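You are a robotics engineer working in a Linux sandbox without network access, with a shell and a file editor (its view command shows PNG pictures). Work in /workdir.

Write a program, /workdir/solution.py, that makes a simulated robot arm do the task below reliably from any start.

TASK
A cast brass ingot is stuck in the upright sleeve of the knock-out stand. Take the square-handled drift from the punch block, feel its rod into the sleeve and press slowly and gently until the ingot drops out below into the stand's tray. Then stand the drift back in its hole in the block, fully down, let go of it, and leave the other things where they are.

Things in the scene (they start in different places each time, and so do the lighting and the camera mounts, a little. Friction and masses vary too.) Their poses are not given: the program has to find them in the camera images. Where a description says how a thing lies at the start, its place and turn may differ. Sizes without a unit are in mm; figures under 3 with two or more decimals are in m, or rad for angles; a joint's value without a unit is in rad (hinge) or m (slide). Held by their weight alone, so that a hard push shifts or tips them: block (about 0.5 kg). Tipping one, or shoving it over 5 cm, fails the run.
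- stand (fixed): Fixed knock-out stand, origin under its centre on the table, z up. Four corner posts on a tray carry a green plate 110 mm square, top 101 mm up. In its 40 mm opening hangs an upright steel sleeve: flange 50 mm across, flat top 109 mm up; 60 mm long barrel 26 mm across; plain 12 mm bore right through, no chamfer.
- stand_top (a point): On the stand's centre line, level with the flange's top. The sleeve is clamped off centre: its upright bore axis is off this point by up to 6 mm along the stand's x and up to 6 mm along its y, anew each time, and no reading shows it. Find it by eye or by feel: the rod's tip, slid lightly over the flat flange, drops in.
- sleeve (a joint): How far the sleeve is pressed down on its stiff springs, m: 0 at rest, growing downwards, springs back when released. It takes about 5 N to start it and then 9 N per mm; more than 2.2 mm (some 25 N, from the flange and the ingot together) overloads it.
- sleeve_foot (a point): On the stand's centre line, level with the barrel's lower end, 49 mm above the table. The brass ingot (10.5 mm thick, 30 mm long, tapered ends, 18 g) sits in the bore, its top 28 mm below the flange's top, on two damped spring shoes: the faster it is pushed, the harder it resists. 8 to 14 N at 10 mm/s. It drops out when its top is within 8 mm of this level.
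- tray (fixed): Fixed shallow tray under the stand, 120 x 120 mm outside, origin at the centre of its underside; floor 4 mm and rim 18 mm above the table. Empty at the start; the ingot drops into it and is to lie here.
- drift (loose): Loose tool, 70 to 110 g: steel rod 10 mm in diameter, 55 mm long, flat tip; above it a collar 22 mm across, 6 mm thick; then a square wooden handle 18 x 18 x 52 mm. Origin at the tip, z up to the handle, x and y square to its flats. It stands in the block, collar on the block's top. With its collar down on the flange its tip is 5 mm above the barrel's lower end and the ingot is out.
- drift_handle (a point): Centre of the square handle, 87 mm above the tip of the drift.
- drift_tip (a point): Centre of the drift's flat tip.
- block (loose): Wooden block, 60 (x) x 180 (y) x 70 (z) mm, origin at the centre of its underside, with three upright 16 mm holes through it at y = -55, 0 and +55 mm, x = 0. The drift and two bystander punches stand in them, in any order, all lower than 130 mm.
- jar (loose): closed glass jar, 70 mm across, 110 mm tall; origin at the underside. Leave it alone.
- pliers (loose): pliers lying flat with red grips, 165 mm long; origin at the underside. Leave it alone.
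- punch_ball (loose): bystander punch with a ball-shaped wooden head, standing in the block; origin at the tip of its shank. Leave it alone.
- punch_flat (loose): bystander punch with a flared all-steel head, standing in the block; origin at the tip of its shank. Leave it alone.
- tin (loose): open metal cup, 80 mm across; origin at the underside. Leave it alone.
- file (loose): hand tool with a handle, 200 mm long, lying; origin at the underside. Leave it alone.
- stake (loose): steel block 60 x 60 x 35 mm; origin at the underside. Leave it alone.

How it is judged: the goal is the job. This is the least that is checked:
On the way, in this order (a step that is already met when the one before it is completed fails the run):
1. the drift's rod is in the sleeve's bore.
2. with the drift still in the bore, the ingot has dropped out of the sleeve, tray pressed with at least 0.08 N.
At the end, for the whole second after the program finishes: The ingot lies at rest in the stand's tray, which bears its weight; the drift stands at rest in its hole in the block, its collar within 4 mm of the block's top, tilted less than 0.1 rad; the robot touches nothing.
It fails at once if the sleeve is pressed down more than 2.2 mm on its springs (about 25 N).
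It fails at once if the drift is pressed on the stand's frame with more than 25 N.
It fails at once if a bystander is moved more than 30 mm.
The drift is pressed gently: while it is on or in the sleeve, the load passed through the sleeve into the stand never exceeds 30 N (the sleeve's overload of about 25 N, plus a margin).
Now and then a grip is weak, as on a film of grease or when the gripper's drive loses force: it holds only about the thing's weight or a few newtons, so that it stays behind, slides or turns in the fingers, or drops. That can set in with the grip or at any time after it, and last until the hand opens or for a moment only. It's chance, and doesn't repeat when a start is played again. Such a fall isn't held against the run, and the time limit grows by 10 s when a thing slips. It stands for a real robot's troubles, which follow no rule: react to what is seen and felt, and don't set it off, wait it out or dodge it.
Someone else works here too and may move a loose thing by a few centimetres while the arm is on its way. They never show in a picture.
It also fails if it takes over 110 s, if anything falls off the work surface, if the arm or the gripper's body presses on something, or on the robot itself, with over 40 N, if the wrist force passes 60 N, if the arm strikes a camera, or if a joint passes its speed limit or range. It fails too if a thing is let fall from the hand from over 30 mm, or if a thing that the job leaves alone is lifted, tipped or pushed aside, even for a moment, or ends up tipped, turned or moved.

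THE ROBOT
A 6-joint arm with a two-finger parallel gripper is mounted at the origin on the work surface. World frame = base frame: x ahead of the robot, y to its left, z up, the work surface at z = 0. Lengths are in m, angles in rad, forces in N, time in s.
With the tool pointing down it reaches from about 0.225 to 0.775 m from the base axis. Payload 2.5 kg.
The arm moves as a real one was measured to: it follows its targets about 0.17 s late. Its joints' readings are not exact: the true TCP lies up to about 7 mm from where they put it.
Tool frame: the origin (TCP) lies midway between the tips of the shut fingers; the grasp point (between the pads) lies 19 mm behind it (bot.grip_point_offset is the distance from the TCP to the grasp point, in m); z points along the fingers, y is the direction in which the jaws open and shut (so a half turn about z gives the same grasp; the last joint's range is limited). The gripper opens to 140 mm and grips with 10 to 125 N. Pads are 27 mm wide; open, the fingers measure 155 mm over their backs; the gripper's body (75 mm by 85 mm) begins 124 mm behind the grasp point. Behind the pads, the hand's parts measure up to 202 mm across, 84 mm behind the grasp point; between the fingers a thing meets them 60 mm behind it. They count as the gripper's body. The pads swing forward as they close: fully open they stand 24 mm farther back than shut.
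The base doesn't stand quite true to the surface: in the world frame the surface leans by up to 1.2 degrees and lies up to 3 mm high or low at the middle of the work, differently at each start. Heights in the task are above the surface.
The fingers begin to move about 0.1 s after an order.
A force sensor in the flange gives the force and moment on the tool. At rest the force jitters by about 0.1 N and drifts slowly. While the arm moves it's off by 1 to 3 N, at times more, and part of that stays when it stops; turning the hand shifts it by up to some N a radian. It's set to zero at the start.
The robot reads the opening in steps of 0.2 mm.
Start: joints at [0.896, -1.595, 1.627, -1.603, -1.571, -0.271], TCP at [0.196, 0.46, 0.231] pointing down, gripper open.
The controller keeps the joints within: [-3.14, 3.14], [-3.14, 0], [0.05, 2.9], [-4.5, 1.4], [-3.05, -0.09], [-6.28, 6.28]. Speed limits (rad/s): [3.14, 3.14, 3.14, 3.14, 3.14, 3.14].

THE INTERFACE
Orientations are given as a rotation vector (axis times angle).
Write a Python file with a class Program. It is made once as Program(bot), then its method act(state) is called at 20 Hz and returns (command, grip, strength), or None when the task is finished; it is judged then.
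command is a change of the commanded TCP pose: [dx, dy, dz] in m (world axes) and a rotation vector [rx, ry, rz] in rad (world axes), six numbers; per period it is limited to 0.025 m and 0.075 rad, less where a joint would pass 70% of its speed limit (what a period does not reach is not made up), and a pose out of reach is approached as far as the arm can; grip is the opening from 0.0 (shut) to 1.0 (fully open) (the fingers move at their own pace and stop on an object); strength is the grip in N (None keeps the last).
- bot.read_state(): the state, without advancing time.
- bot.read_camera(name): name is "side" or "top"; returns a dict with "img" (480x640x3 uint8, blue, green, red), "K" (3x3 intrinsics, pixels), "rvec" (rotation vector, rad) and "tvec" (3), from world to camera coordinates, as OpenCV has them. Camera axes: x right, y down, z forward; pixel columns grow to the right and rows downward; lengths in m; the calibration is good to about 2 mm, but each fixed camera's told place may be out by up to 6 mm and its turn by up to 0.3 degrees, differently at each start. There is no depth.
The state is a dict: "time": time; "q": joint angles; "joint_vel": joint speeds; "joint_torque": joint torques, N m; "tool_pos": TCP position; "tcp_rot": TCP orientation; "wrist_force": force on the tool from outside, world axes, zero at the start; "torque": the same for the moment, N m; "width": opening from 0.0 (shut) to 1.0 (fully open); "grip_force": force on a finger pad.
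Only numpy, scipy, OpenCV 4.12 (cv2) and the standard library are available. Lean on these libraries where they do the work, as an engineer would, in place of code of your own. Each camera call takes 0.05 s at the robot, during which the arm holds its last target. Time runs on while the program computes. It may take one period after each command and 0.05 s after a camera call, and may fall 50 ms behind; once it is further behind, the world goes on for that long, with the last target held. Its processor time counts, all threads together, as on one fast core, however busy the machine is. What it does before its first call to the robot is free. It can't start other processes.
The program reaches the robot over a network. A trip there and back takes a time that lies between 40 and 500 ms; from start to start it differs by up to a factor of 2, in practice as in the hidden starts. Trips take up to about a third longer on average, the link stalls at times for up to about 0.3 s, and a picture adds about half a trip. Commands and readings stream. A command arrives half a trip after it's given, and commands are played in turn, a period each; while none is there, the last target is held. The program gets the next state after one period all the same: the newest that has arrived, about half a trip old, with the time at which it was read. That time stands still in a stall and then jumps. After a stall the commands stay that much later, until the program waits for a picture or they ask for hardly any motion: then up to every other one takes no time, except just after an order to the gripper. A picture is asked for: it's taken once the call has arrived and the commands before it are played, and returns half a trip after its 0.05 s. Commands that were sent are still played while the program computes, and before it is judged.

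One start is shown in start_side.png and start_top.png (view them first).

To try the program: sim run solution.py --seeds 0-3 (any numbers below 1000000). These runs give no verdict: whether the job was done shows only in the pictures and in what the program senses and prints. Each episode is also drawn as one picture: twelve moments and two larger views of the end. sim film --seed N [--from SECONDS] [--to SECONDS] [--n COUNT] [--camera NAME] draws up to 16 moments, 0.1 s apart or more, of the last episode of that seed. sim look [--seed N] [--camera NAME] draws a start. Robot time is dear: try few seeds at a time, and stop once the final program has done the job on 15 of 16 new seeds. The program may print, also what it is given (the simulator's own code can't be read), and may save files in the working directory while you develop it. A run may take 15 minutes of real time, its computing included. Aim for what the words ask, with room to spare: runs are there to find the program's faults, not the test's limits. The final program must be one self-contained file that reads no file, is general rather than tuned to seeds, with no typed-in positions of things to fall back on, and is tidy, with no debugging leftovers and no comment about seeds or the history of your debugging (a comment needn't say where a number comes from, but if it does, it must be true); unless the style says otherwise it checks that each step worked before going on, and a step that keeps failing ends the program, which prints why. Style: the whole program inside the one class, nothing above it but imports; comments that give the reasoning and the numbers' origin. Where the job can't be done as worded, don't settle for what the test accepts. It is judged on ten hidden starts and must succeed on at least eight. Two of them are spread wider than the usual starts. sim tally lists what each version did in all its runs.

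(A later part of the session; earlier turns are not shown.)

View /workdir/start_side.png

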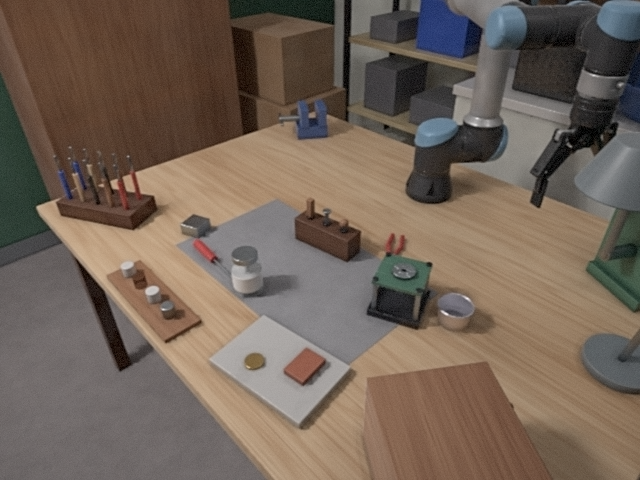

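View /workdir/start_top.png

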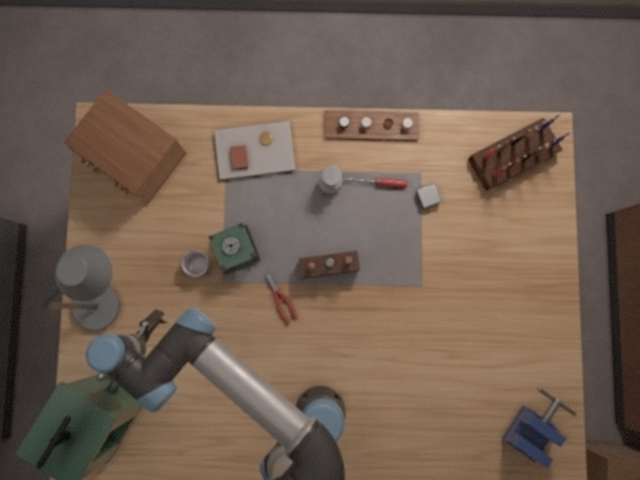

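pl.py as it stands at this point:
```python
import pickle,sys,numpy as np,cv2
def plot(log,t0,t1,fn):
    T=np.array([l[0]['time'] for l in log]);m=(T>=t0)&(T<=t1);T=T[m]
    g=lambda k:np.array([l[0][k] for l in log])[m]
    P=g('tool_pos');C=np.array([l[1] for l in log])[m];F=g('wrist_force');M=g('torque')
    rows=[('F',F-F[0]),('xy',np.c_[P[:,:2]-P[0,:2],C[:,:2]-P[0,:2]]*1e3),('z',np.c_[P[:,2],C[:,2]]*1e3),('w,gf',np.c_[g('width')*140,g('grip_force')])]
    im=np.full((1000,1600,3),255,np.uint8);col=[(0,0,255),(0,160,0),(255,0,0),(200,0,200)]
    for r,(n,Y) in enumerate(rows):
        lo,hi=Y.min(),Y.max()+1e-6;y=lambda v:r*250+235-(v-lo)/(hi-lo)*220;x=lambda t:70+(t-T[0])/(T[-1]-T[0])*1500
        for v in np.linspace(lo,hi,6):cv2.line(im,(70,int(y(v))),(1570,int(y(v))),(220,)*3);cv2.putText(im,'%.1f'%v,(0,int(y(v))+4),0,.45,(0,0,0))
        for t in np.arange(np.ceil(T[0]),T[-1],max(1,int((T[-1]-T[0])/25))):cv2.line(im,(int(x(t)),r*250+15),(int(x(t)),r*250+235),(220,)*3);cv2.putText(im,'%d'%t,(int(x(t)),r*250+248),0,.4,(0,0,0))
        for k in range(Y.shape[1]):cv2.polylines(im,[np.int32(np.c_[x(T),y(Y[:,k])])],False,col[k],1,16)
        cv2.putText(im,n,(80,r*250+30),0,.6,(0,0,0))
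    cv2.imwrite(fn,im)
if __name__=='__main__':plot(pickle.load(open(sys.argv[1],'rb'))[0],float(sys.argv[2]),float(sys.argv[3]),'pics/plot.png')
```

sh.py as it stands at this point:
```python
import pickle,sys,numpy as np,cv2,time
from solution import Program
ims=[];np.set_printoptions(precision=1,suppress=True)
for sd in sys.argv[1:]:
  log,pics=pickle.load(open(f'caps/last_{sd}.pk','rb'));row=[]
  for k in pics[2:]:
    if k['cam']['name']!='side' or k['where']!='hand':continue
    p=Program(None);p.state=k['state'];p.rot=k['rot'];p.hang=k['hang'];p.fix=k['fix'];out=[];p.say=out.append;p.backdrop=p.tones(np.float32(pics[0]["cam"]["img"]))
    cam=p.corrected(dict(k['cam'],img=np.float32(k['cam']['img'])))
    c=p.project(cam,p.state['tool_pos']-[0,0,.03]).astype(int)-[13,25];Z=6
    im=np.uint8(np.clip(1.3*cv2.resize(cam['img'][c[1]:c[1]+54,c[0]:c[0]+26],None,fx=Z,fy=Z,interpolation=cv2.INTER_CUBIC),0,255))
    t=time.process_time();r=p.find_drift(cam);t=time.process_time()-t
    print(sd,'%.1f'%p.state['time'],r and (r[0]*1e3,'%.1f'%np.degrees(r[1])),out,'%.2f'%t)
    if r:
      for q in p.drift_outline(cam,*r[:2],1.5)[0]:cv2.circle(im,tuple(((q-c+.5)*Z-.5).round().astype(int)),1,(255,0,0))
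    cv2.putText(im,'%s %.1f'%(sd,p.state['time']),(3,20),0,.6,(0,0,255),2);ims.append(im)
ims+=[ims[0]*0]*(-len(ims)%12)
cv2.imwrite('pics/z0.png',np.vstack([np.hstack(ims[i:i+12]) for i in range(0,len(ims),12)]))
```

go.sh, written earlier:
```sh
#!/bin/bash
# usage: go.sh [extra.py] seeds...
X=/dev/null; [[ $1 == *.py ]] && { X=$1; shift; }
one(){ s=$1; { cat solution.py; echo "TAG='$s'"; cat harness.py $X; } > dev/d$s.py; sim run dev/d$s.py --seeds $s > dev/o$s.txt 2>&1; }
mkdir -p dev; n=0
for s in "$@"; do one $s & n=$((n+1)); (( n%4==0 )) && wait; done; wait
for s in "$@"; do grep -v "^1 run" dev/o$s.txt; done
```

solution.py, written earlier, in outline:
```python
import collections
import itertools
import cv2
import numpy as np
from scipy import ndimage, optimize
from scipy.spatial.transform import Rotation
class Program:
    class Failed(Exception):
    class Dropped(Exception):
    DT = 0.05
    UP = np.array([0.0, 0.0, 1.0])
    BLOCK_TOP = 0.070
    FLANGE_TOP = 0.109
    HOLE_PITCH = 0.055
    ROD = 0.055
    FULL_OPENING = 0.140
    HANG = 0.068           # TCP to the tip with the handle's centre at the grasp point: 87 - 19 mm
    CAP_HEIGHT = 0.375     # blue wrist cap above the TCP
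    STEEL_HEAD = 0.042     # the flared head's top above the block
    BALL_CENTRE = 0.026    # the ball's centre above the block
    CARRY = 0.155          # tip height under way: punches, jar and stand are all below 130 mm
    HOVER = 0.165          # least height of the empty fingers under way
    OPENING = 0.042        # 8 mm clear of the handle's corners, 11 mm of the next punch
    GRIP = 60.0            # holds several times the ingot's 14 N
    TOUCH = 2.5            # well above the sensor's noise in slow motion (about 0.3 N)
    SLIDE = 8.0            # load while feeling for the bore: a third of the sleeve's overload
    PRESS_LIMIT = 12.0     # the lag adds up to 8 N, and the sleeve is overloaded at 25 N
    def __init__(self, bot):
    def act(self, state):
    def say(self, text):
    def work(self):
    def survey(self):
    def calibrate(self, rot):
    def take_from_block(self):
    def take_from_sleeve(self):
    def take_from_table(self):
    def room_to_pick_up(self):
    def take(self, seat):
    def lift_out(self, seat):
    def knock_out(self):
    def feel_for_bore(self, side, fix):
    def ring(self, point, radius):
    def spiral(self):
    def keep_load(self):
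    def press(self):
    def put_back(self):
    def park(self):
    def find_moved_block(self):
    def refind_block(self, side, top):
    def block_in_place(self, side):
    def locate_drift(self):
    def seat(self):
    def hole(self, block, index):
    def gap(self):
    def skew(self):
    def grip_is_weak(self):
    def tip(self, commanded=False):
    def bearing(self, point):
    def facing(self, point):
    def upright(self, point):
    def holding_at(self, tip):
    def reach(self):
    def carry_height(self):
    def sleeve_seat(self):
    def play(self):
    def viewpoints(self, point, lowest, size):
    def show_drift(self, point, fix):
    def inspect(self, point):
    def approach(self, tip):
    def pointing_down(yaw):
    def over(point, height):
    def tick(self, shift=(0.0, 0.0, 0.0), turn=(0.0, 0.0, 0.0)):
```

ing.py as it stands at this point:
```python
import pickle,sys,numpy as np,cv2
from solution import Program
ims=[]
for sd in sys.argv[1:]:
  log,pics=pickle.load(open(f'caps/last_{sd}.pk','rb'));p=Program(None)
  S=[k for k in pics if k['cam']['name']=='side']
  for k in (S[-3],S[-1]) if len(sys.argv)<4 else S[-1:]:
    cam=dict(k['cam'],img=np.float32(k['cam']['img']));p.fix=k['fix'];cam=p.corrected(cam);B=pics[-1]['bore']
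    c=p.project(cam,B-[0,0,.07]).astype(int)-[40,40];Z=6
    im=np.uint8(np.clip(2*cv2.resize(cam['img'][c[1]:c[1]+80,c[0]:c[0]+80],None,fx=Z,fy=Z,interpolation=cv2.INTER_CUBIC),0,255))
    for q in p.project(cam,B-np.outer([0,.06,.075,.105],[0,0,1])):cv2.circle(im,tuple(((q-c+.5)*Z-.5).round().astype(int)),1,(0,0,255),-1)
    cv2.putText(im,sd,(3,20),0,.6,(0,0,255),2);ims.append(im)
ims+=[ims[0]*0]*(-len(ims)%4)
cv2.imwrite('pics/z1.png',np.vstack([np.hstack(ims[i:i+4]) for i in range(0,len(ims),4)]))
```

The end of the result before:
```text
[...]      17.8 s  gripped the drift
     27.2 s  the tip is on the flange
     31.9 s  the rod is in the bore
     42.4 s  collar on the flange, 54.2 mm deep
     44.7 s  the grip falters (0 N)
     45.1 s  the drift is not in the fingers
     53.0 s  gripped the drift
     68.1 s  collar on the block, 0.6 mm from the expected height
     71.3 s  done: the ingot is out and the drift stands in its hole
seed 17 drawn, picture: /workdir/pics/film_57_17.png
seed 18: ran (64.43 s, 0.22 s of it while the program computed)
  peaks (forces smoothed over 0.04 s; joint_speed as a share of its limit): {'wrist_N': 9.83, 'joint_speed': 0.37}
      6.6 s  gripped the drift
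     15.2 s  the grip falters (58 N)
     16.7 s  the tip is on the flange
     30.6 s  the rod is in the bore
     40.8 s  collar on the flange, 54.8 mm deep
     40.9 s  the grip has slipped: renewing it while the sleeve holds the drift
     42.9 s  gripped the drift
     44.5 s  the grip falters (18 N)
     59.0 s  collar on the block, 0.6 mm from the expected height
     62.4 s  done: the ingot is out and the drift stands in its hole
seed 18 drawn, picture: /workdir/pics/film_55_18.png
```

```bash
cd /workdir; awk 'length>120{print FNR}' solution.py; md5sum solution.py; sim run solution.py --seeds 100-107 | tee dev/final_a.txt | grep -v "printed"
```

```text
bc3255a356bd82ea8b12e3f3569e086a  solution.py
seed 100: ran (57.52 s, 0.31 s of it while the program computed)
  peaks (forces smoothed over 0.04 s; joint_speed as a share of its limit): {'wrist_N': 13.67, 'joint_speed': 0.43}
      7.9 s  gripped the drift
     18.0 s  the tip is on the flange
     23.2 s  the rod is in the bore
     34.7 s  collar on the flange, 54.4 mm deep
     51.5 s  collar on the block, 0.3 mm from the expected height
     55.2 s  done: the ingot is out and the drift stands in its hole
seed 101: ran (108.07 s, 0.28 s of it while the program computed)
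  peaks (forces smoothed over 0.04 s; joint_speed as a share of its limit): {'wrist_N': 16.11, 'joint_speed': 0.42}
      6.9 s  gripped the drift
     16.7 s  the tip is on the flange
     38.5 s  the bore was not found within 5 mm
     54.2 s  collar on the block, 0.1 mm from the expected height
     60.3 s  weak grip (17.8 mm, 5 N): opening again
     62.0 s  gripped the drift
     75.2 s  the rod is in the bore
     84.8 s  collar on the flange, 51.3 mm deep
    102.4 s  collar on the block, 0.6 mm from the expected height
    105.8 s  done: the ingot is out and the drift stands in its hole
seed 102: ran (54.16 s, 0.25 s of it while the program computed)
  peaks (forces smoothed over 0.04 s; joint_speed as a share of its limit): {'wrist_N': 9.32, 'joint_speed': 0.5}
      7.4 s  gripped the drift
     17.2 s  the tip is on the flange
     23.4 s  the rod is in the bore
     32.8 s  collar on the flange, 54.2 mm deep
     48.8 s  collar on the block, 0.6 mm from the expected height
     52.2 s  done: the ingot is out and the drift stands in its hole
seed 103: ran (57.83 s, 0.34 s of it while the program computed)
  peaks (forces smoothed over 0.04 s; joint_speed as a share of its limit): {'wrist_N': 13.53, 'joint_speed': 0.42}
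      6.6 s  gripped the drift
     17.5 s  the tip is on the flange
     24.1 s  the rod is in the bore
     34.9 s  collar on the flange, 54.4 mm deep
     52.1 s  collar on the block, 0.3 mm from the expected height
     55.6 s  done: the ingot is out and the drift stands in its hole
seed 104: ran (57.1 s, 0.15 s of it while the program computed)
  peaks (forces smoothed over 0.04 s; joint_speed as a share of its limit): {'wrist_N': 10.39, 'joint_speed': 0.49}
      8.2 s  weak grip (17.4 mm, 25 N): opening again
      9.8 s  gripped the drift
     19.7 s  the tip is on the flange
     24.6 s  the rod is in the bore
     35.4 s  collar on the flange, 54.8 mm deep
     51.5 s  collar on the block, -0.2 mm from the expected height
     55.1 s  done: the ingot is out and the drift stands in its hole
seed 105: ran (55.16 s, 0.19 s of it while the program computed)
  peaks (forces smoothed over 0.04 s; joint_speed as a share of its limit): {'wrist_N': 10.74, 'joint_speed': 0.5}
      7.5 s  gripped the drift
     17.3 s  the tip is on the flange
     22.6 s  the rod is in the bore
     33.3 s  collar on the flange, 54.2 mm deep
     49.8 s  collar on the block, 0.0 mm from the expected height
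     53.1 s  done: the ingot is out and the drift stands in its hole
seed 106: ran (68.98 s, 0.12 s of it while the program computed)
  peaks (forces smoothed over 0.04 s; joint_speed as a share of its limit): {'wrist_N': 7.66, 'joint_speed': 0.43}
      6.5 s  slanted grip (20.9 mm, 58 N): opening again
      8.4 s  slanted grip (22.4 mm, 58 N): opening again
     11.7 s  weak grip (17.3 mm, 30 N): opening again
     13.3 s  gripped the drift
     20.3 s  the grip falters (34 N)
     23.4 s  the tip is on the flange
     32.2 s  the rod is in the bore
     45.1 s  collar on the flange, 59.5 mm deep
     45.2 s  the grip has slipped: renewing it while the sleeve holds the drift
     47.8 s  gripped the drift
     63.3 s  collar on the block, 0.5 mm from the expected height
     67.1 s  done: the ingot is out and the drift stands in its hole
seed 107: ran (52.67 s, 0.2 s of it while the program computed)
  peaks (forces smoothed over 0.04 s; joint_speed as a share of its limit): {'wrist_N': 10.86, 'joint_speed': 0.48}
      7.2 s  gripped the drift
     16.7 s  the tip is on the flange
     21.5 s  the rod is in the bore
     31.6 s  collar on the flange, 54.5 mm deep
     47.3 s  collar on the block, 0.7 mm from the expected height
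     50.6 s  done: the ingot is out and the drift stands in its hole
seed 100 drawn, picture: /workdir/pics/film_65_100.png
seed 101 drawn, picture: /workdir/pics/film_65_101.png
seed 102 drawn, picture: /workdir/pics/film_65_102.png
seed 103 drawn, picture: /workdir/pics/film_65_103.png
seed 104 drawn, picture: /workdir/pics/film_65_104.png
seed 105 drawn, picture: /workdir/pics/film_65_105.png
seed 106 drawn, picture: /workdir/pics/film_65_106.png
seed 107 drawn, picture: /workdir/pics/film_65_107.png
8 run
```

```bash
cd /workdir; cat > x_dbg.py <<'E'

class Program(Program):
    def find_drift(s,side):
        r=Base.find_drift(s,side)
        print('   seen',r and (np.round(r[0]*1e3,1),round(np.degrees(r[1]),1)),'tip-bore',np.round((s.tip(True)-s.bore)*1e3));return r
    def feel_for_bore(s,side,fix):
        b=s.bore.copy();t=s.tip();print('   touch dz %.1f'%((t-b)[2]*1e3),'hop',np.round((s.on_plane(side,s.bore_pixels[0],t[2])-b)*1e3,1))
        r=yield from Base.feel_for_bore(s,side,fix)
        print('   in at',np.round((s.tip()-s.bore)*1e3,1),r)
        return r
    def put_back(s):
        yield from s.wait(.1)
        raise s.Failed('debug end')
E
./go.sh x_dbg.py 101 | grep -v printed; python3 pl.py caps/last_101.pk 13 40; python3 sh.py 101 >/dev/null 2>&1; python3 - <<'E'
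import pickle,numpy as np,cv2
from solution import Program
log,pics=pickle.load(open('caps/last_101.pk','rb'));p=Program(None);ims=[]
side,top=[dict(k['cam'],img=np.float32(k['cam']['img'])) for k in pics[:2]]
bt=p.find_bore(top,(.5,0,.109),(.36,.62));bs=p.find_bore(side,bt,(.08,.08))
for cam,b in((side,bs),(top,bt)):
    q=p.project(cam,b);c=q.astype(int)-20
    im=np.uint8(np.clip(1.2*cv2.resize(cam['img'][c[1]:c[1]+40,c[0]:c[0]+40],None,fx=14,fy=14,interpolation=cv2.INTER_CUBIC),0,255))
    for r in(.006,.025):
        for u in p.project(cam,b+p.lathe((r,0))):cv2.circle(im,tuple(((u-c+.5)*14).astype(int)),2,(0,0,255),-1)
    ims.append(im)
cv2.imwrite('pics/z1.png',np.hstack(ims))
E
```

View /workdir/pics/z1.png

View /workdir/pics/plot.png

```text
seed 101: ran (40.81 s, 0.16 s of it while the program computed)
  peaks (forces smoothed over 0.04 s; joint_speed as a share of its limit): {'wrist_N': 16.05, 'joint_speed': 0.43}
      6.9 s  gripped the drift
       seen (array([ 3.1,  0. , 67.3]), np.float64(0.5)) tip-bore [ 67. 342.  46.]
       seen (array([ 5. ,  0. , 68.3]), np.float64(0.8)) tip-bore [-0. -0. 46.]
       touch dz 3.7 hop [4.3 5.7 3.7]
     16.7 s  the tip is on the flange
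     38.5 s  the bore was not found within 5 mm
       in at [ 5.1 -2.   0.3] False
    Stopped: debug end
seed 101 drawn, picture: /workdir/pics/film_66_101.png
```

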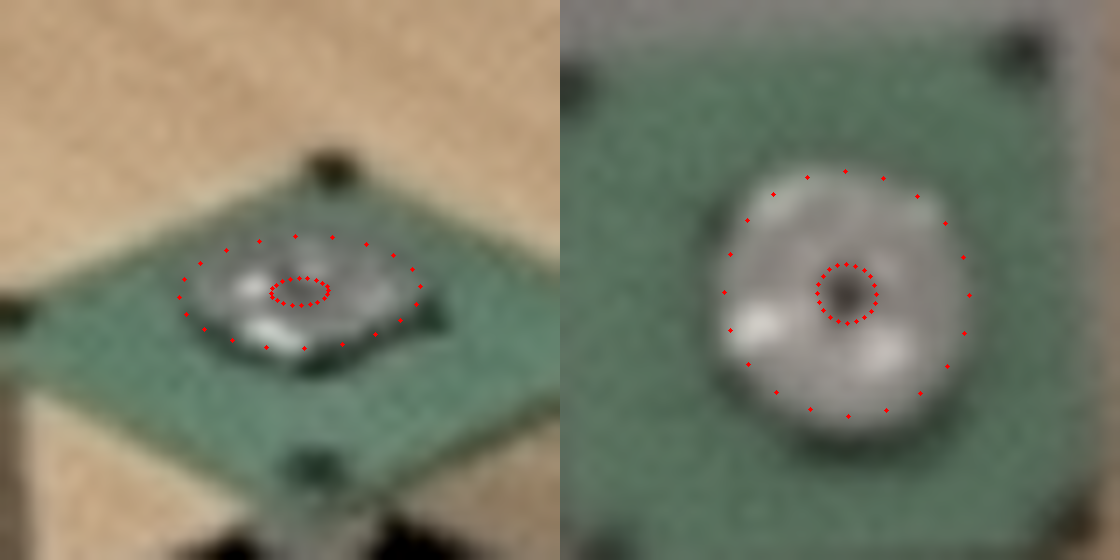

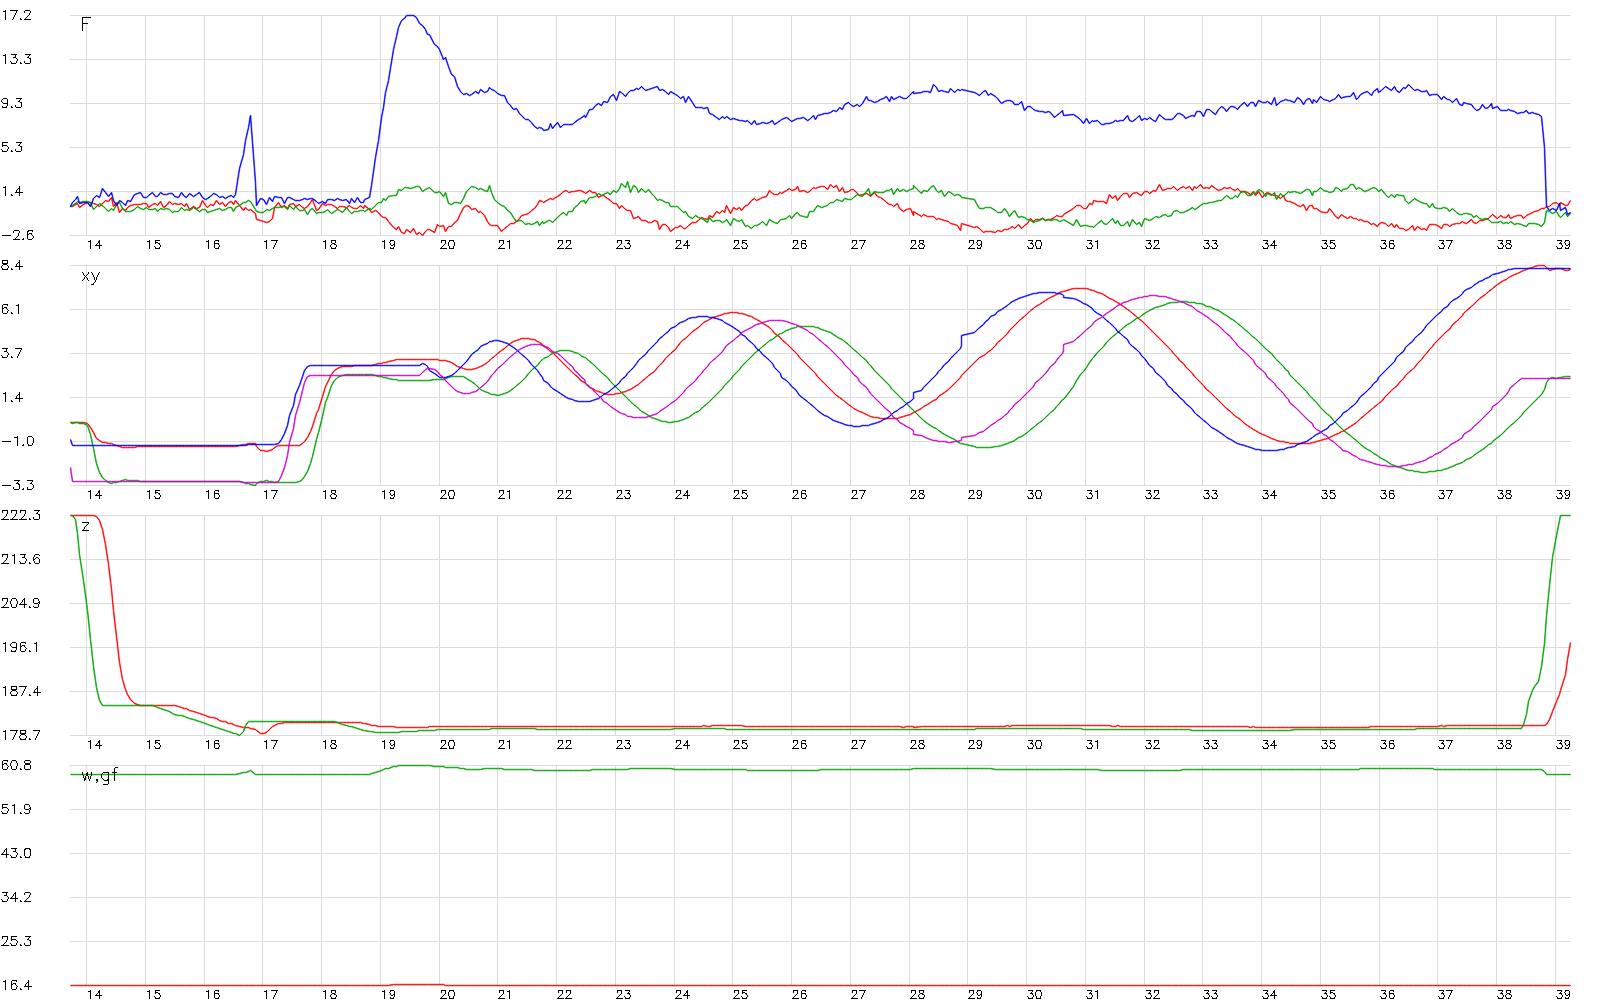

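```bash
cd /workdir; cat > t8.py <<'E'
import pickle,numpy as np,cv2
from scipy import optimize
from solution import Program
np.set_printoptions(precision=1,suppress=True)
p=Program(None)
def rim(cam,c,span):
    far=np.arctan2(*(c-cam['C'])[1::-1])
    a=far+np.radians(np.linspace(-span,span,61));rays=np.c_[np.cos(a),np.sin(a),0*a];r=np.arange(.014,.0401,.0005)
    for _ in range(3):
        img=p.sample(cam['img'],p.project(cam,c+r[:,None]*rays[:,None]))
        g=img[...,1]-(img[...,0]+img[...,2])/2
        g=cv2.blur(g,(1,3))
        lo=np.median(g[:,r<.018]);hi=g[:,r>.033].mean(1,keepdims=True)
        R=r[-1]+.00025-.0005*np.clip((g-lo)/np.maximum(hi-lo,5),-.1,1.1).sum(1)
        f=optimize.least_squares(lambda x:np.r_[rays[:,:2]@x[:2]+.025+x[2]-R,x[2]*1.]*1e3,np.zeros(3),loss='soft_l1',f_scale=.5)
        c=c+np.r_[f.x[:2],0]
    return c,f.x[2],f.fun.std()
D=[]
for s in list(range(19))+[101]:
    if s<16:
        d=pickle.load(open(f'caps/s{s}.pk','rb'));p.bot=type('B',(),{'read_camera':lambda _,n:d[n][0]})();side,top=p.look('side'),p.look('top')
    else: side,top=[dict(k['cam'],img=np.float32(k['cam']['img'])) for k in pickle.load(open(f'caps/last_{s}.pk','rb'))[1][:2]]
    bt=p.find_bore(top,(.5,0,.109),(.36,.62));bs=p.find_bore(side,bt,(.08,.08))
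    v=(side['C']-bs)[:2];v/=np.linalg.norm(v);M=np.array([v,[-v[1],v[0]]])
    c,e,sd=rim(side,bs,100);c2,e2,sd2=rim(top,bt,177);c3,e3,sd3=rim(side,bs,177)
    D.append(np.r_[M@(c-bs)[:2],M@(c3-bs)[:2],M@(c2-bt)[:2]]*1e3)
    print(s,bs[:2]*1e3,D[-1],np.array([e,e3,e2])*1e3,np.array([sd,sd3,sd2]))
print(np.mean(D[:-1],0),np.std(D[:-1],0))
E
python3 t8.py
```

```text
0 [514.8 229.3] [3.2 1.6 3.2 1.5 0.3 1.4] [1.6 1.8 1.9] [0.5 0.4 0.4]
1 [451.8 -96.9] [ 2.9  1.   3.5  0.9 -0.5  0.8] [1.1 1.3 1.7] [0.5 0.4 0.5]
2 [561.9 119. ] [3.1 1.6 2.7 1.4 0.8 0.9] [1.7 1.7 1.6] [0.3 0.4 0.6]
3 [ 472.7 -110.3] [ 3.3  2.2  4.4  2.  -0.3  1.8] [0.6 1.  1.5] [0.3 0.4 0.5]
4 [541.8  90. ] [ 2.4  2.5  3.3  2.2 -0.2  0.9] [1.4 1.6 1.5] [0.3 0.5 0.5]
5 [449.9 -98.9] [3.7 1.2 4.7 0.8 0.4 1.2] [0.6 0.8 1.3] [0.4 0.6 0.6]
6 [466.5 230.2] [ 1.7  2.   3.8  1.6 -0.9  0.1] [0.8 1.6 1.8] [0.3 0.6 0.4]
7 [542.3 -74.3] [ 4.5  1.2  4.4  1.  -0.4  1.1] [1.  1.1 1.6] [0.5 0.6 0.4]
8 [493.4 153.1] [ 2.   1.3  3.1  1.  -0.   1.1] [1.4 1.9 1.8] [0.5 0.6 0.6]
9 [483.3 -94.9] [ 6.1  1.2  6.6  0.7 -0.5  1.3] [1.3 1.5 1.7] [0.7 0.6 0.6]
10 [567.9 132.2] [ 2.5  1.8  3.5  1.5 -0.5  0.8] [1.3 1.5 1.4] [0.3 0.5 0.4]
11 [596.3 211.6] [2.6 1.4 2.3 1.4 0.3 1.1] [2.  2.  1.8] [0.4 0.4 0.4]
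12 [ 605.7 -153.2] [5.3 0.6 4.  0.5 1.7 1.6] [1.7 1.6 1.8] [0.6 0.8 0.6]
13 [ 448.7 -190.9] [3.2 2.2 4.1 1.8 0.3 1.9] [0.4 0.9 1.8] [0.7 0.9 0.5]
14 [ 497.5 -126. ] [ 1.6  1.6  2.9  1.4 -0.4  1.3] [0.9 1.3 1.6] [0.4 0.5 0.3]
15 [515.6  97.4] [2.4 0.4 2.6 0.3 0.2 1. ] [1.4 1.5 1.7] [0.3 0.3 0.4]
16 [ 423.9 -115. ] [3.4 1.7 4.3 1.7 0.5 1.8] [0.5 1.1 1.8] [0.4 0.4 0.5]
17 [516.6 162. ] [ 3.4  0.4  3.6  0.1 -1.   0.1] [1.5 1.7 1.6] [0.3 0.5 0.5]
18 [ 631.9 -110.6] [ 5.7  2.4  4.6  2.6 -0.5  1.9] [1.6 1.3 1.8] [0.4 0.5 0.7]
101 [ 418.1 -227.4] [-1.3  1.2  0.8  1.4 -0.4  2.3] [-0.5  0.7  1.9] [0.4 0.7 0.5]
[ 3.3  1.5  3.8  1.3 -0.   1.2] [1.2 0.6 1.  0.6 0.6 0.5]
```

```bash
cd /workdir && md5sum solution.py && cat -n solution.py | sed -n 1,520p
```

```bash
cd /workdir && cat -n solution.py | sed -n 520,1100p
```

```bash
cd /workdir && cat t8.py; cat x_dbg.py; cat go.sh; cat harness.py; ls caps
```

```text
bc3255a356bd82ea8b12e3f3569e086a  solution.py
     1	import collections
     2	import itertools
     3	
     4	import cv2
     5	import numpy as np
     6	from scipy import ndimage, optimize
     7	from scipy.spatial.transform import Rotation
     8	
     9	
    10	class Program:
    11	    """Knock the ingot out of the sleeve with the drift and stand the drift back in its block.
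    12	
    13	    The cameras' told poses and the arm's readings disagree by up to some 15 mm, and the bore
    14	    leaves the rod 1 mm. So each camera is corrected on the spot by looking at the robot itself
    15	    (fingers or rod from the side, the blue wrist cap from above), and the rest is done by feel.
    16	    The job is a generator that yields one command per period. Lengths are in m, forces in N.
    17	    """
    18	
    19	    class Failed(Exception):
    20	        """A step cannot be done; the program ends and prints why."""
    21	
    22	    class Dropped(Exception):
    23	        """The fingers have closed on nothing while they should hold the drift."""
    24	
    25	    DT = 0.05
    26	    UP = np.array([0.0, 0.0, 1.0])
    27	
    28	    # From the task's description.
    29	    BLOCK_TOP = 0.070
    30	    FLANGE_TOP = 0.109
    31	    HOLE_PITCH = 0.055
    32	    ROD = 0.055
    33	    FULL_OPENING = 0.140
    34	    HANG = 0.068           # TCP to the tip with the handle's centre at the grasp point: 87 - 19 mm
    35	
    36	    # Measured in pictures.
    37	    CAP_HEIGHT = 0.375     # blue wrist cap above the TCP
    38	    STEEL_HEAD = 0.042     # the flared head's top above the block
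    39	    BALL_CENTRE = 0.026    # the ball's centre above the block
    40	
    41	    # Chosen.
    42	    CARRY = 0.155          # tip height under way: punches, jar and stand are all below 130 mm
    43	    HOVER = 0.165          # least height of the empty fingers under way
    44	    OPENING = 0.042        # 8 mm clear of the handle's corners, 11 mm of the next punch
    45	    GRIP = 60.0            # holds several times the ingot's 14 N
    46	    TOUCH = 2.5            # well above the sensor's noise in slow motion (about 0.3 N)
    47	    SLIDE = 8.0            # load while feeling for the bore: a third of the sleeve's overload
    48	    PRESS_LIMIT = 12.0     # the lag adds up to 8 N, and the sleeve is overloaded at 25 N
    49	
    50	    def __init__(self, bot):
    51	        self.bot = bot
    52	        self.job = self.work()
    53	        self.state = None
    54	        self.forces = []                # the last few wrist readings
    55	        self.zero = np.zeros(3)
    56	        self.pos = self.rot = None      # the commanded TCP pose
    57	        self.opening, self.strength = self.FULL_OPENING, self.GRIP
    58	
    59	        self.where = "block"            # the drift: "block", "hand", "sleeve", "table" or "lost"
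    60	        self.ingot_out = False
    61	        self.firm = False               # the grip is fit for pressing
    62	        self.faltered = False           # the pads' force has dipped since the last grip
    63	        self.hang = np.array([0.0, 0.0, self.HANG])   # the drift's tip in the tool frame
    64	        self.lean = 0.0                 # the drift's turn about the jaws' axis
    65	        self.pick_turn = np.pi / 4      # hand's yaw from the side camera's bearing: it sees both fingers
    66	
    67	        self.side = self.backdrop = None    # the first side picture; the tones of both first pictures
    68	        self.disagreement = None            # the side camera's idea of a pose less the top camera's
    69	        self.fix = {"side": np.zeros(3), "top": np.zeros(3)}   # camera corrections at the block
    70	        self.calibrated = False
    71	        self.bore = self.bore_pixels = None     # the bore's mouth; where each camera first saw it
    72	        self.block = self.block_pixels = None   # x, y, z of the top's centre and yaw; likewise
    73	        self.slots = None                       # the drift's hole and the ball punch's
    74	        self.fallen = None                      # x, y, z of the lying drift's handle, and its yaw
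    75	
    76	    def act(self, state):
    77	        self.state = state
    78	        self.forces = self.forces[-7:] + [np.asarray(state["wrist_force"], float)]
    79	        if self.pos is None:
    80	            self.pos = np.array(state["tool_pos"], float)
    81	            self.rot = Rotation.from_rotvec(state["tcp_rot"])
    82	        try:
    83	            command = next(self.job)
    84	        except StopIteration:
    85	            return None
    86	        except self.Failed as why:
    87	            print("Stopped:", why)
    88	            return None
    89	        return command, self.opening / self.FULL_OPENING, self.strength
    90	
    91	    def say(self, text):
    92	        print("%5.1f s  %s" % (self.state["time"], text))
    93	
    94	    # ------------------------------------------------------------------ the job
    95	
    96	    def work(self):
    97	        """Take the step that fits where the drift is, until the job is done.
    98	
    99	        A grip that has slipped is not used for pressing: the drift goes back into the block,
   100	        which also sets it upright, and is gripped afresh.
   101	        """
   102	        self.survey()
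   103	        tries = collections.Counter()
   104	        while True:
   105	            if self.where == "block":
   106	                step = self.locate_drift if self.ingot_out else self.take_from_block
   107	            elif self.where == "hand":
   108	                step = self.knock_out if self.firm and not self.ingot_out else self.put_back
   109	            else:
   110	                step = {"sleeve": self.take_from_sleeve, "table": self.take_from_table,
   111	                        "lost": self.locate_drift}[self.where]
   112	            tries[step] += 1
   113	            if tries[step] > 5:
   114	                raise self.Failed("%s keeps failing" % step.__name__)
   115	            try:
   116	                yield from step()
   117	            except self.Dropped:
   118	                self.say("the drift is not in the fingers")
   119	                self.where = "lost"
   120	            if step == self.locate_drift and self.where == "block" and self.ingot_out:
   121	                self.say("done: the ingot is out and the drift stands in its hole")
   122	                return
   123	
   124	    def survey(self):
   125	        """Find the bore, the block and the drift's hole in both cameras, as they are told."""
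   126	        side, top = self.look("side"), self.look("top")
   127	        self.side = side
   128	        self.backdrop = {cam["name"]: self.tones(cam["img"]) for cam in (side, top)}
   129	        bore_top = self.find_bore(top, (0.5, 0.0, self.FLANGE_TOP), (0.36, 0.62))
   130	        bore_side = self.find_bore(side, bore_top, (0.08, 0.08))
   131	        self.bore_pixels = self.project(side, bore_side), self.project(top, bore_top)
   132	        self.disagreement = np.r_[bore_side - bore_top, 0.0]
   133	        self.bore = (bore_side + bore_top) / 2
   134	        in_side, in_top = self.find_block(side, top)
   135	        self.slots = self.find_slots(side, in_side, top, in_top)
   136	        self.block_pixels = self.project(side, in_side[:3]), self.project(top, in_top[:3])
   137	        self.block = in_side
   138	
   139	    def calibrate(self, rot):
   140	        """Show the open hand to both cameras by the block, and place the block in the arm's coordinates."""
   141	        for place in self.viewpoints(self.over(self.seat(), self.HOVER), self.HOVER, (0.035, 0.04)):
   142	            yield from self.move(place, rot, speed=0.45)
   143	            side = self.look("side")
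   144	            fix = self.fix_by_fingers(side)
   145	            if fix is not None:
   146	                break
   147	        else:
   148	            raise self.Failed("the side camera does not show the fingers")
   149	        top = self.look("top")
   150	        self.fix, self.calibrated = {"side": fix, "top": self.fix_by_cap(top)}, True
   151	        self.block[:3] = self.triangulate(self.corrected(side), self.corrected(top),
   152	                                          self.block_pixels, self.BLOCK_TOP)
   153	        return side
   154	
   155	    def take_from_block(self):
   156	        """Look once more, as the block may have been moved; grip the drift, lift it and see how it hangs."""
   157	        self.opening = self.OPENING
   158	        rot = self.pointing_down(self.bearing(self.seat()) + self.pick_turn)
   159	        if self.calibrated:
   160	            yield from self.move(self.over(self.seat(), self.HOVER), rot)
   161	            side = self.look("side")
   162	        else:
   163	            side = yield from self.calibrate(rot)
   164	        if not self.block_in_place(self.corrected(side)):
   165	            yield from self.find_moved_block()
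   166	            return
   167	        if not (yield from self.take(self.seat())):
   168	            self.say("that is not the square handle: trying the other wooden head")
   169	            self.slots.reverse()
   170	            return
   171	        yield from self.lift_out(self.seat())
   172	        side = yield from self.inspect(self.seat())
   173	        low = self.hang[2] - self.HANG
   174	        self.firm = abs(low) < 0.012 and abs(self.lean) < np.radians(4) and not self.grip_is_weak()
   175	        if abs(low) < 0.007 and not self.faltered:
   176	            # The collar lay on the block, so how the drift hangs tells the block's true height.
   177	            self.block[:3] = self.on_plane(side, self.project(side, self.block[:3]), self.block[2] - low)
   178	
   179	    def take_from_sleeve(self):
   180	        yield from self.move(self.over(self.bore, self.pos[2]), self.pointing_down(self.facing(self.bore)))
   181	        if (yield from self.take(self.sleeve_seat())):
   182	            yield from self.lift_out(self.bore)
   183	            if not self.ingot_out:
   184	                yield from self.inspect(self.bore)
   185	
   186	    def take_from_table(self):
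   187	        """Pick up the fallen drift with the hand leaning 45 degrees towards the handle's end.
   188	
   189	        Leaning as far the other way, the hand then holds it upright and can stand it in the block.
   190	        """
   191	        handle = self.fallen[:3]
   192	        if not self.room_to_pick_up():
   193	            raise self.Failed("the drift has fallen too close to the stand or the block to be picked up")
   194	        self.opening = 0.034
   195	        # Of the two ways round, take the one that leans the wrist towards y = 0 over the block.
   196	        lean = np.copysign(np.pi / 4, -self.seat()[1])
   197	        rot = self.pointing_down(self.fallen[3] + (np.pi if lean > 0 else 0.0)) * Rotation.from_euler("y", lean)
   198	        yield from self.move(self.over(handle, self.CARRY + self.HANG), rot, settle=False)
   199	        # The pads' lower corners are 10 mm below the TCP: feel for the table, then back off.
   200	        self.hang = np.zeros(3)
   201	        yield from self.move(handle + 0.008 * self.UP, speed=0.2)
   202	        yield from self.tare()
   203	        yield from self.lower(handle[2] - 0.002, 0.0015, self.TOUCH)
   204	        yield from self.move(self.state["tool_pos"] + 0.002 * self.UP, settle=False)
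   205	        for attempt in range(3):
   206	            yield from self.close_fingers()
   207	            if attempt == 2 or not self.grip_is_weak():
   208	                break
   209	            yield from self.open_fingers()
   210	        self.where, self.firm, self.faltered = "hand", False, False
   211	        self.lean, self.hang = lean, 0.087 * np.array([np.sin(lean), 0.0, np.cos(lean)])
   212	        yield from self.move(self.over(self.pos, self.CARRY + self.HANG), speed=0.2, settle=False)
   213	
   214	    def room_to_pick_up(self):
   215	        """Whether the underside of the leaning hand clears the stand, the block and its punches."""
   216	        behind = np.arange(0.0, 0.2, 0.005)
   217	        # Half the hand's width and thickness at the pads, the knuckles and the body, from pictures.
   218	        width = np.interp(behind, (0.0, 0.06, 0.12, 0.145), (0.026, 0.032, 0.068, 0.045))
   219	        under = np.interp(behind, (0.0, 0.06, 0.12, 0.145), (0.014, 0.016, 0.020, 0.040))
   220	        points = np.vstack([np.c_[(behind + under) / np.sqrt(2), side * width, (behind - under) / np.sqrt(2)]
   221	                            for side in (-1, -0.5, 0, 0.5, 1)])
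   222	        points = Rotation.from_euler("z", self.fallen[3]).apply(points) + self.fallen[:3]
   223	        x, y, z = Rotation.from_euler("z", -self.block[3]).apply(points - self.block[:3]).T
   224	        on_block = (abs(y) < 0.093) & (((abs(x) < 0.033) & (z < 0.005)) | ((abs(x) < 0.018) & (z < 0.05)))
   225	        on_stand = (np.hypot(*(points - self.bore).T[:2]) < 0.08) & (points[:, 2] < self.bore[2] + 0.005)
   226	        return not np.any(on_block | on_stand)
   227	
   228	    def take(self, seat):
   229	        """Grip the handle of the drift whose collar rests on seat; False if it has no flats to be found."""
   230	        grasp = seat + (self.HANG - self.ROD) * self.UP
   231	        if self.pos[2] > grasp[2] + 0.04:
   232	            yield from self.move(seat + 0.080 * self.UP, settle=False)   # 22 mm above the handle
   233	        yield from self.move(grasp, speed=0.09)
   234	        start, turn, felt = self.rot, 0.0, []
   235	        for tries_left in range(4, -1, -1):
   236	            yield from self.close_fingers()
   237	            if self.gap() < 0.012:
   238	                raise self.Dropped
   239	            # Square and strong is best; at the last try a slant will do.
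   240	            weak = self.grip_is_weak()
   241	            if self.skew() < np.radians(10 if tries_left else 25) and not (weak and tries_left):
   242	                self.where, self.firm, self.faltered = "hand", True, False
   243	                self.hang, self.lean = np.array([0.0, 0.0, self.HANG]), 0.0
   244	                self.say("gripped the drift")
   245	                return True
   246	            self.say("%s grip (%.1f mm, %.0f N): opening again"
   247	                     % ("weak" if weak else "slanted", 1e3 * self.gap(), self.state["grip_force"]))
   248	            if not weak:
   249	                # One width tells how far the handle is turned, but only a second one which way.
   250	                felt.append((turn, self.skew()))
   251	                turns = np.radians(np.arange(-45, 45))
   252	                turn = turns[np.argmin(sum((abs((turns - at + np.pi / 4) % (np.pi / 2) - np.pi / 4) - skew) ** 2
   253	                                           for at, skew in felt))]
   254	            yield from self.open_fingers()
< truncated lines 256-276 >
...g - hang)
   276	        side = self.corrected(side, self.rot.apply(self.hang - hang))
   277	        self.bore = self.triangulate(side, self.corrected(top, self.fix_by_cap(top)),
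   278	                                     self.bore_pixels, self.FLANGE_TOP)
   279	        # The flange's height is known to about 4 mm until it has been touched.
   280	        yield from self.approach(self.bore + 0.008 * self.UP)
   281	        if (yield from self.lower(self.bore[2] - 0.014, 0.0017, self.TOUCH)):
   282	            if not (yield from self.feel_for_bore(side, fix)):
   283	                self.firm = False
   284	                yield from self.lift_out(self.bore)
   285	                return
   286	        self.say("the rod is in the bore")
   287	        yield from self.press()
   288	
   289	    def feel_for_bore(self, side, fix):
   290	        """The tip has met the flange. Knowing its height, the side camera alone places the bore."""
   291	        level = self.tip()[2]
   292	        self.say("the tip is on the flange")
   293	        yield from self.move(self.state["tool_pos"] + 0.001 * self.UP)
   294	        if self.grip_is_weak() or level < self.bore[2] - 0.005:
   295	            # The handle may have slid up between the pads before the touch was felt.
   296	            yield from self.lift_out(self.bore)
   297	            side, hang, lean = yield from self.show_drift(self.bore, fix)
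   298	            slid = self.hang[2] - hang[2]
   299	            self.firm, self.hang, level = slid < 0.002, hang, level + slid
   300	            if abs(lean - self.lean) > np.radians(3) or abs(level - self.bore[2]) > 0.007:
   301	                self.say("the touch does not agree with the picture")
   302	                return False
   303	            yield from self.approach(self.on_plane(side, self.bore_pixels[0], level) + 0.007 * self.UP)
   304	        self.bore = self.on_plane(side, self.bore_pixels[0], level)
   305	        # Sliding would turn the drift in a weak grip, so then the tip is dabbed around the spot instead.
   306	        for offset in self.ring(self.bore, 0.0017):
   307	            yield from self.move_tip(self.over(self.bore + offset, self.tip(commanded=True)[2]), speed=0.02)
   308	            if not (yield from self.lower(level - self.play(), 0.0013, self.TOUCH)):
   309	                return True
   310	            if self.firm and not self.grip_is_weak():
   311	                return (yield from self.spiral())
   312	            yield from self.move(self.state["tool_pos"] + 0.001 * self.UP, settle=False)
   313	        self.say("the bore was not found with this weak grip")
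   314	        return False
   315	
   316	    def ring(self, point, radius):
   317	        """No offset, then six around it: first along the side camera's line of sight, where it errs most."""
   318	        angles = self.bearing(point) + np.radians([180, 0, 120, 240, 60, 300])
   319	        return np.vstack([np.zeros(3), radius * np.c_[np.cos(angles), np.sin(angles), np.zeros(6)]])
   320	
   321	    def spiral(self):
   322	        """Slide the tip over the flange, lightly loaded, at 3.5 mm/s until it drops into the bore."""
   323	        for _ in range(14):
   324	            yield from self.tick(self.keep_load() * self.UP)
   325	        # Turns 1.3 mm apart cannot miss the 2 mm wide patch in which the rod fits.
   326	        angle = np.linspace(0, 4 * 2 * np.pi, 400)
   327	        path = self.pos[:2] + (0.0013 * angle / (2 * np.pi))[:, None] * np.c_[np.cos(angle), np.sin(angle)]
   328	        run = np.r_[0, np.cumsum(np.linalg.norm(np.diff(path, axis=0), axis=1))]
   329	        for s in np.arange(0, run[-1], 0.0035 * self.DT):
   330	            force = self.force()
   331	            if force[2] < 0.4 * self.SLIDE or np.hypot(*force[:2]) > 0.8 * self.SLIDE:
   332	                # The commands have run on meanwhile: go back to where it was felt.
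   333	                yield from self.move(np.r_[self.state["tool_pos"][:2], self.pos[2]], settle=False)
   334	                yield from self.wait(0.4)
   335	                if not (yield from self.lower(self.bore[2] - self.play(), 0.0016, 0.75 * self.SLIDE)):
   336	                    return True
   337	            # The sleeve gives 0.3 mm at this load; much more is the handle sliding between the pads.
   338	            if self.bore[2] - self.tip()[2] > 0.003:
   339	                self.say("the drift slides in the fingers")
   340	                return False
   341	            goal = [np.interp(s, run, path[:, k]) for k in (0, 1)] - self.pos[:2]
   342	            yield from self.tick(np.r_[np.clip(goal, -0.0003, 0.0003), self.keep_load()])
   343	        self.say("the bore was not found within 5 mm")
   344	        return False
   345	
   346	    def keep_load(self):
   347	        """The height step that holds the sliding load: 10 N/mm and 0.5 s of lag allow 0.1 mm/s per N."""
   348	        return 0.00009 * (self.force()[2] - self.SLIDE) * self.DT
   349	
   350	    def press(self):
   351	        """Push the ingot down until the collar lands on the flange; then the ingot must be out."""
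   352	        held = self.gap()
   353	        # At this 5 mm/s it was felt to take about 3 N, after a first peak of 7 N.
   354	        yield from self.lower(self.bore[2] - self.ROD + 0.007, 0.0022, self.PRESS_LIMIT)
   355	        # The last 7 mm go at half that pace, and on for as far as the handle may have slid.
   356	        landed = yield from self.lower(self.bore[2] - self.ROD - self.play() - 0.004, 0.0011,
   357	                                       max(5.0, self.force()[2] + 3.0))
   358	        depth = self.bore[2] - self.tip()[2]
   359	        overrun = self.gap() > held + 0.003   # the pads have ridden over the 22 mm collar
   360	        self.ingot_out = landed and not overrun and depth > self.ROD - 0.006
   361	        self.say("%s, %.1f mm deep" % ("collar on the flange" if self.ingot_out else "press cut short", 1e3 * depth))
   362	        self.bore[:2] = self.tip()[:2]
   363	        self.firm = False
   364	        yield from self.move(self.over(self.pos, self.state["tool_pos"][2] + 0.0005), settle=False)
   365	        if overrun or (self.ingot_out and (self.grip_is_weak() or depth > self.ROD + 0.005)):
   366	            self.say("the grip has slipped: renewing it while the sleeve holds the drift")
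   367	            self.where = "sleeve"
   368	            yield from self.open_fingers()
   369	        else:
   370	            yield from self.lift_out(self.bore)
   371	
   372	    def put_back(self):
   373	        """Stand the drift in its hole, collar down, and let go."""
   374	        side = yield from self.inspect(self.seat())
   375	        if not self.block_in_place(side):
   376	            yield from self.find_moved_block()
   377	            return
   378	        # The hole leaves the rod 3 mm all round, so tries 4.5 mm apart leave no gaps.
   379	        for offset in self.ring(self.seat(), 0.0045):
   380	            seat = self.seat() + offset
   381	            yield from self.approach(seat + 0.005 * self.UP)
   382	            if not (yield from self.lower(seat[2] - self.play(), 0.002, self.TOUCH)):
   383	                break
   384	            self.say("the tip met the block's top")
   385	            yield from self.move(self.over(self.pos, seat[2] + self.reach() + 0.005), settle=False)
   386	        else:
   387	            raise self.Failed("the drift's hole in the block cannot be found")
   388	        yield from self.lower(seat[2] - self.ROD + 0.003, 0.0035, 2 * self.TOUCH)
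   389	        yield from self.lower(seat[2] - self.ROD - self.play(), 0.0012, self.TOUCH)
   390	        short = self.tip()[2] - (seat[2] - self.ROD)
   391	        if short > 0.015:
   392	            self.say("the rod sticks in the block's hole")
   393	            yield from self.lift_out(seat)
   394	            return
   395	        yield from self.move(self.over(self.pos, self.state["tool_pos"][2]), settle=False)
   396	        self.say("collar on the block, %.1f mm from the expected height" % (1e3 * short))
   397	        self.where, self.pick_turn = "block", np.pi / 2   # the handle stays square to the hand as it is now
   398	        yield from self.open_fingers()
   399	        yield from self.move(self.over(self.pos, self.HOVER), speed=0.2, settle=False)
   400	
   401	    def park(self):
   402	        """Draw back towards the base, out of both cameras' view of the work."""
   403	        yield from self.move(self.over(self.pos, max(self.pos[2], self.CARRY + self.HANG + 0.02)), settle=False)
   404	        yield from self.move(np.r_[0.29 * self.pos[:2] / np.hypot(*self.pos[:2]), self.pos[2]],
   405	                             self.pointing_down(self.facing(self.pos)))
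   406	
   407	    def find_moved_block(self):
   408	        self.say("the block is not where it was")
   409	        yield from self.park()
   410	        self.refind_block(self.corrected(self.look("side")), self.corrected(self.look("top")))
   411	
   412	    def refind_block(self, side, top):
   413	        """The table is flat, so the block keeps its height and the side camera places it.
   414	
   415	        Returns the pose as the top camera has it.
   416	        """
   417	        in_side, in_top = self.find_block(side, top, near=self.block)
   418	        yaw = self.block[3] + (in_side[3] - self.block[3] + np.pi / 2) % np.pi - np.pi / 2
   419	        self.block = np.r_[in_side[:3], yaw]
   420	        return np.r_[in_top[:3], yaw]
   421	
   422	    def block_in_place(self, side):
   423	        """Fit the block anew, searching 25 pixels (over 50 mm) around; False if it has been moved."""
   424	        pose, support = self.fit_block(side, self.block, 25)
   425	        if support < 0.5 or np.linalg.norm(pose[:2] - self.block[:2]) > 0.005:
   426	            return False
   427	        self.block = pose
   428	        return True
   429	
   430	    def locate_drift(self):
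   431	        """With the hand empty, see whether the drift stands in the block or the sleeve, or lies on the table."""
   432	        self.opening = self.OPENING
   433	        yield from self.park()
   434	        side, top = self.corrected(self.look("side")), self.corrected(self.look("top"))
   435	        block = self.refind_block(side, top)
   436	        sleeve = self.over(self.on_plane(top, self.bore_pixels[1], self.bore[2]), self.sleeve_seat()[2])
   437	        if self.handle_stands(top, self.hole(block, self.slots[0]), block):
   438	            self.where = "block"
   439	        elif self.handle_stands(top, sleeve, block):
   440	            self.where = "sleeve"
   441	        else:
   442	            self.where, self.fallen = "table", self.find_fallen(top)
   443	
   444	    # ------------------------------------------------------------------ the drift in the hand
   445	
   446	    def seat(self):
   447	        return self.hole(self.block, self.slots[0])
   448	
   449	    def hole(self, block, index):
   450	        return block[:3] + self.HOLE_PITCH * (index - 1) * np.array([-np.sin(block[3]), np.cos(block[3]), 0.0])
   451	
   452	    def gap(self):
   453	        return self.state["width"] * self.FULL_OPENING
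   454	
   455	    def skew(self):
   456	        """How far the handle is turned in the pads; friction can hold it so, on two of its edges."""
   457	        # Worked out from widths read with the hand turned in known steps; the pads give 2 to 3 mm.
   458	        return np.radians(np.interp(1e3 * self.gap(), (16.5, 18.3, 20.2, 21.4, 21.9, 22.4), (0, 8, 17, 25, 31, 42)))
   459	
   460	    def grip_is_weak(self):
   461	        return self.state["grip_force"] < 0.7 * self.GRIP
   462	
   463	    def tip(self, commanded=False):
   464	        return (self.pos if commanded else self.state["tool_pos"]) + self.rot.apply(self.hang)
   465	
   466	    def bearing(self, point):
   467	        towards = self.side["C"] - point[:3]
   468	        return np.arctan2(towards[1], towards[0])
   469	
   470	    def facing(self, point):
   471	        """The yaw with one finger's back to the side camera.
   472	
   473	        The drift can only slide and turn in the plane of the pads, which is then seen face on.
   474	        """
   475	        return self.bearing(point) + np.pi / 2
   476	
   477	    def upright(self, point):
   478	        return self.pointing_down(self.facing(point)) * Rotation.from_euler("y", -self.lean)
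   479	
   480	    def holding_at(self, tip):
   481	        rot = self.upright(tip)
   482	        return tip - rot.apply(self.hang), rot
   483	
   484	    def reach(self):
   485	        """How far the tip is below the TCP."""
   486	        return -self.rot.apply(self.hang)[2]
   487	
   488	    def carry_height(self):
   489	        """After a falter the drift may hang lower than it was last seen to."""
   490	        return self.CARRY + (0.03 if self.faltered else 0.0)
   491	
   492	    def sleeve_seat(self):
   493	        """Where the collar is when the drift stands in the sleeve: on the flange, or held up by the ingot."""
   494	        return self.bore + (0.0 if self.ingot_out else self.ROD - 0.028) * self.UP
   495	
   496	    def play(self):
   497	        """How deep the tip must go to prove it is in a hole: the handle may slide, down to the collar."""
   498	        return np.clip(self.hang[2] - self.ROD - 0.006, 0.0, 0.025) + 0.004
   499	
   500	    def viewpoints(self, point, lowest, size):
   501	        """Three places near point, best first, to show a thing of this half width and height.
   502	
   503	        The shiny rod vanishes before the grey mat and the fingers before the black tray, but both
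   504	        stand out before the light, yellow table.
   505	        """
   506	        across = np.array([-np.sin(self.bearing(point)), np.cos(self.bearing(point)), 0.0])
   507	        window = np.array([u * across + z * self.UP for u in np.linspace(-size[0], size[0], 9)
   508	                           for z in np.linspace(-0.012, size[1], 20)])
   509	        tips = np.array([self.over(point, lowest + z) + u * across
   510	                         for u in np.linspace(-0.06, 0.06, 7) for z in np.linspace(0.0, 0.09, 7)])
   511	        behind = self.sample(self.backdrop["side"], self.project(self.corrected(self.side), tips[:, None] + window))
   512	        merit = np.percentile(behind @ [1.0, 0.0, 0.5], 8, axis=1) - 1.5 * np.linalg.norm(tips - point, axis=1)
   513	        for _ in range(3):
   514	            best = tips[merit.argmax()]
   515	            merit[np.linalg.norm(tips - best, axis=1) < 0.035] = -np.inf
   516	            yield best
   517	
   518	    def show_drift(self, point, fix):
   519	        """Hold the drift up near point and measure it: the corrected picture, hang and lean."""
   520	        for tip in self.viewpoints(point, self.carry_height(), (0.015, 0.07)):
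```

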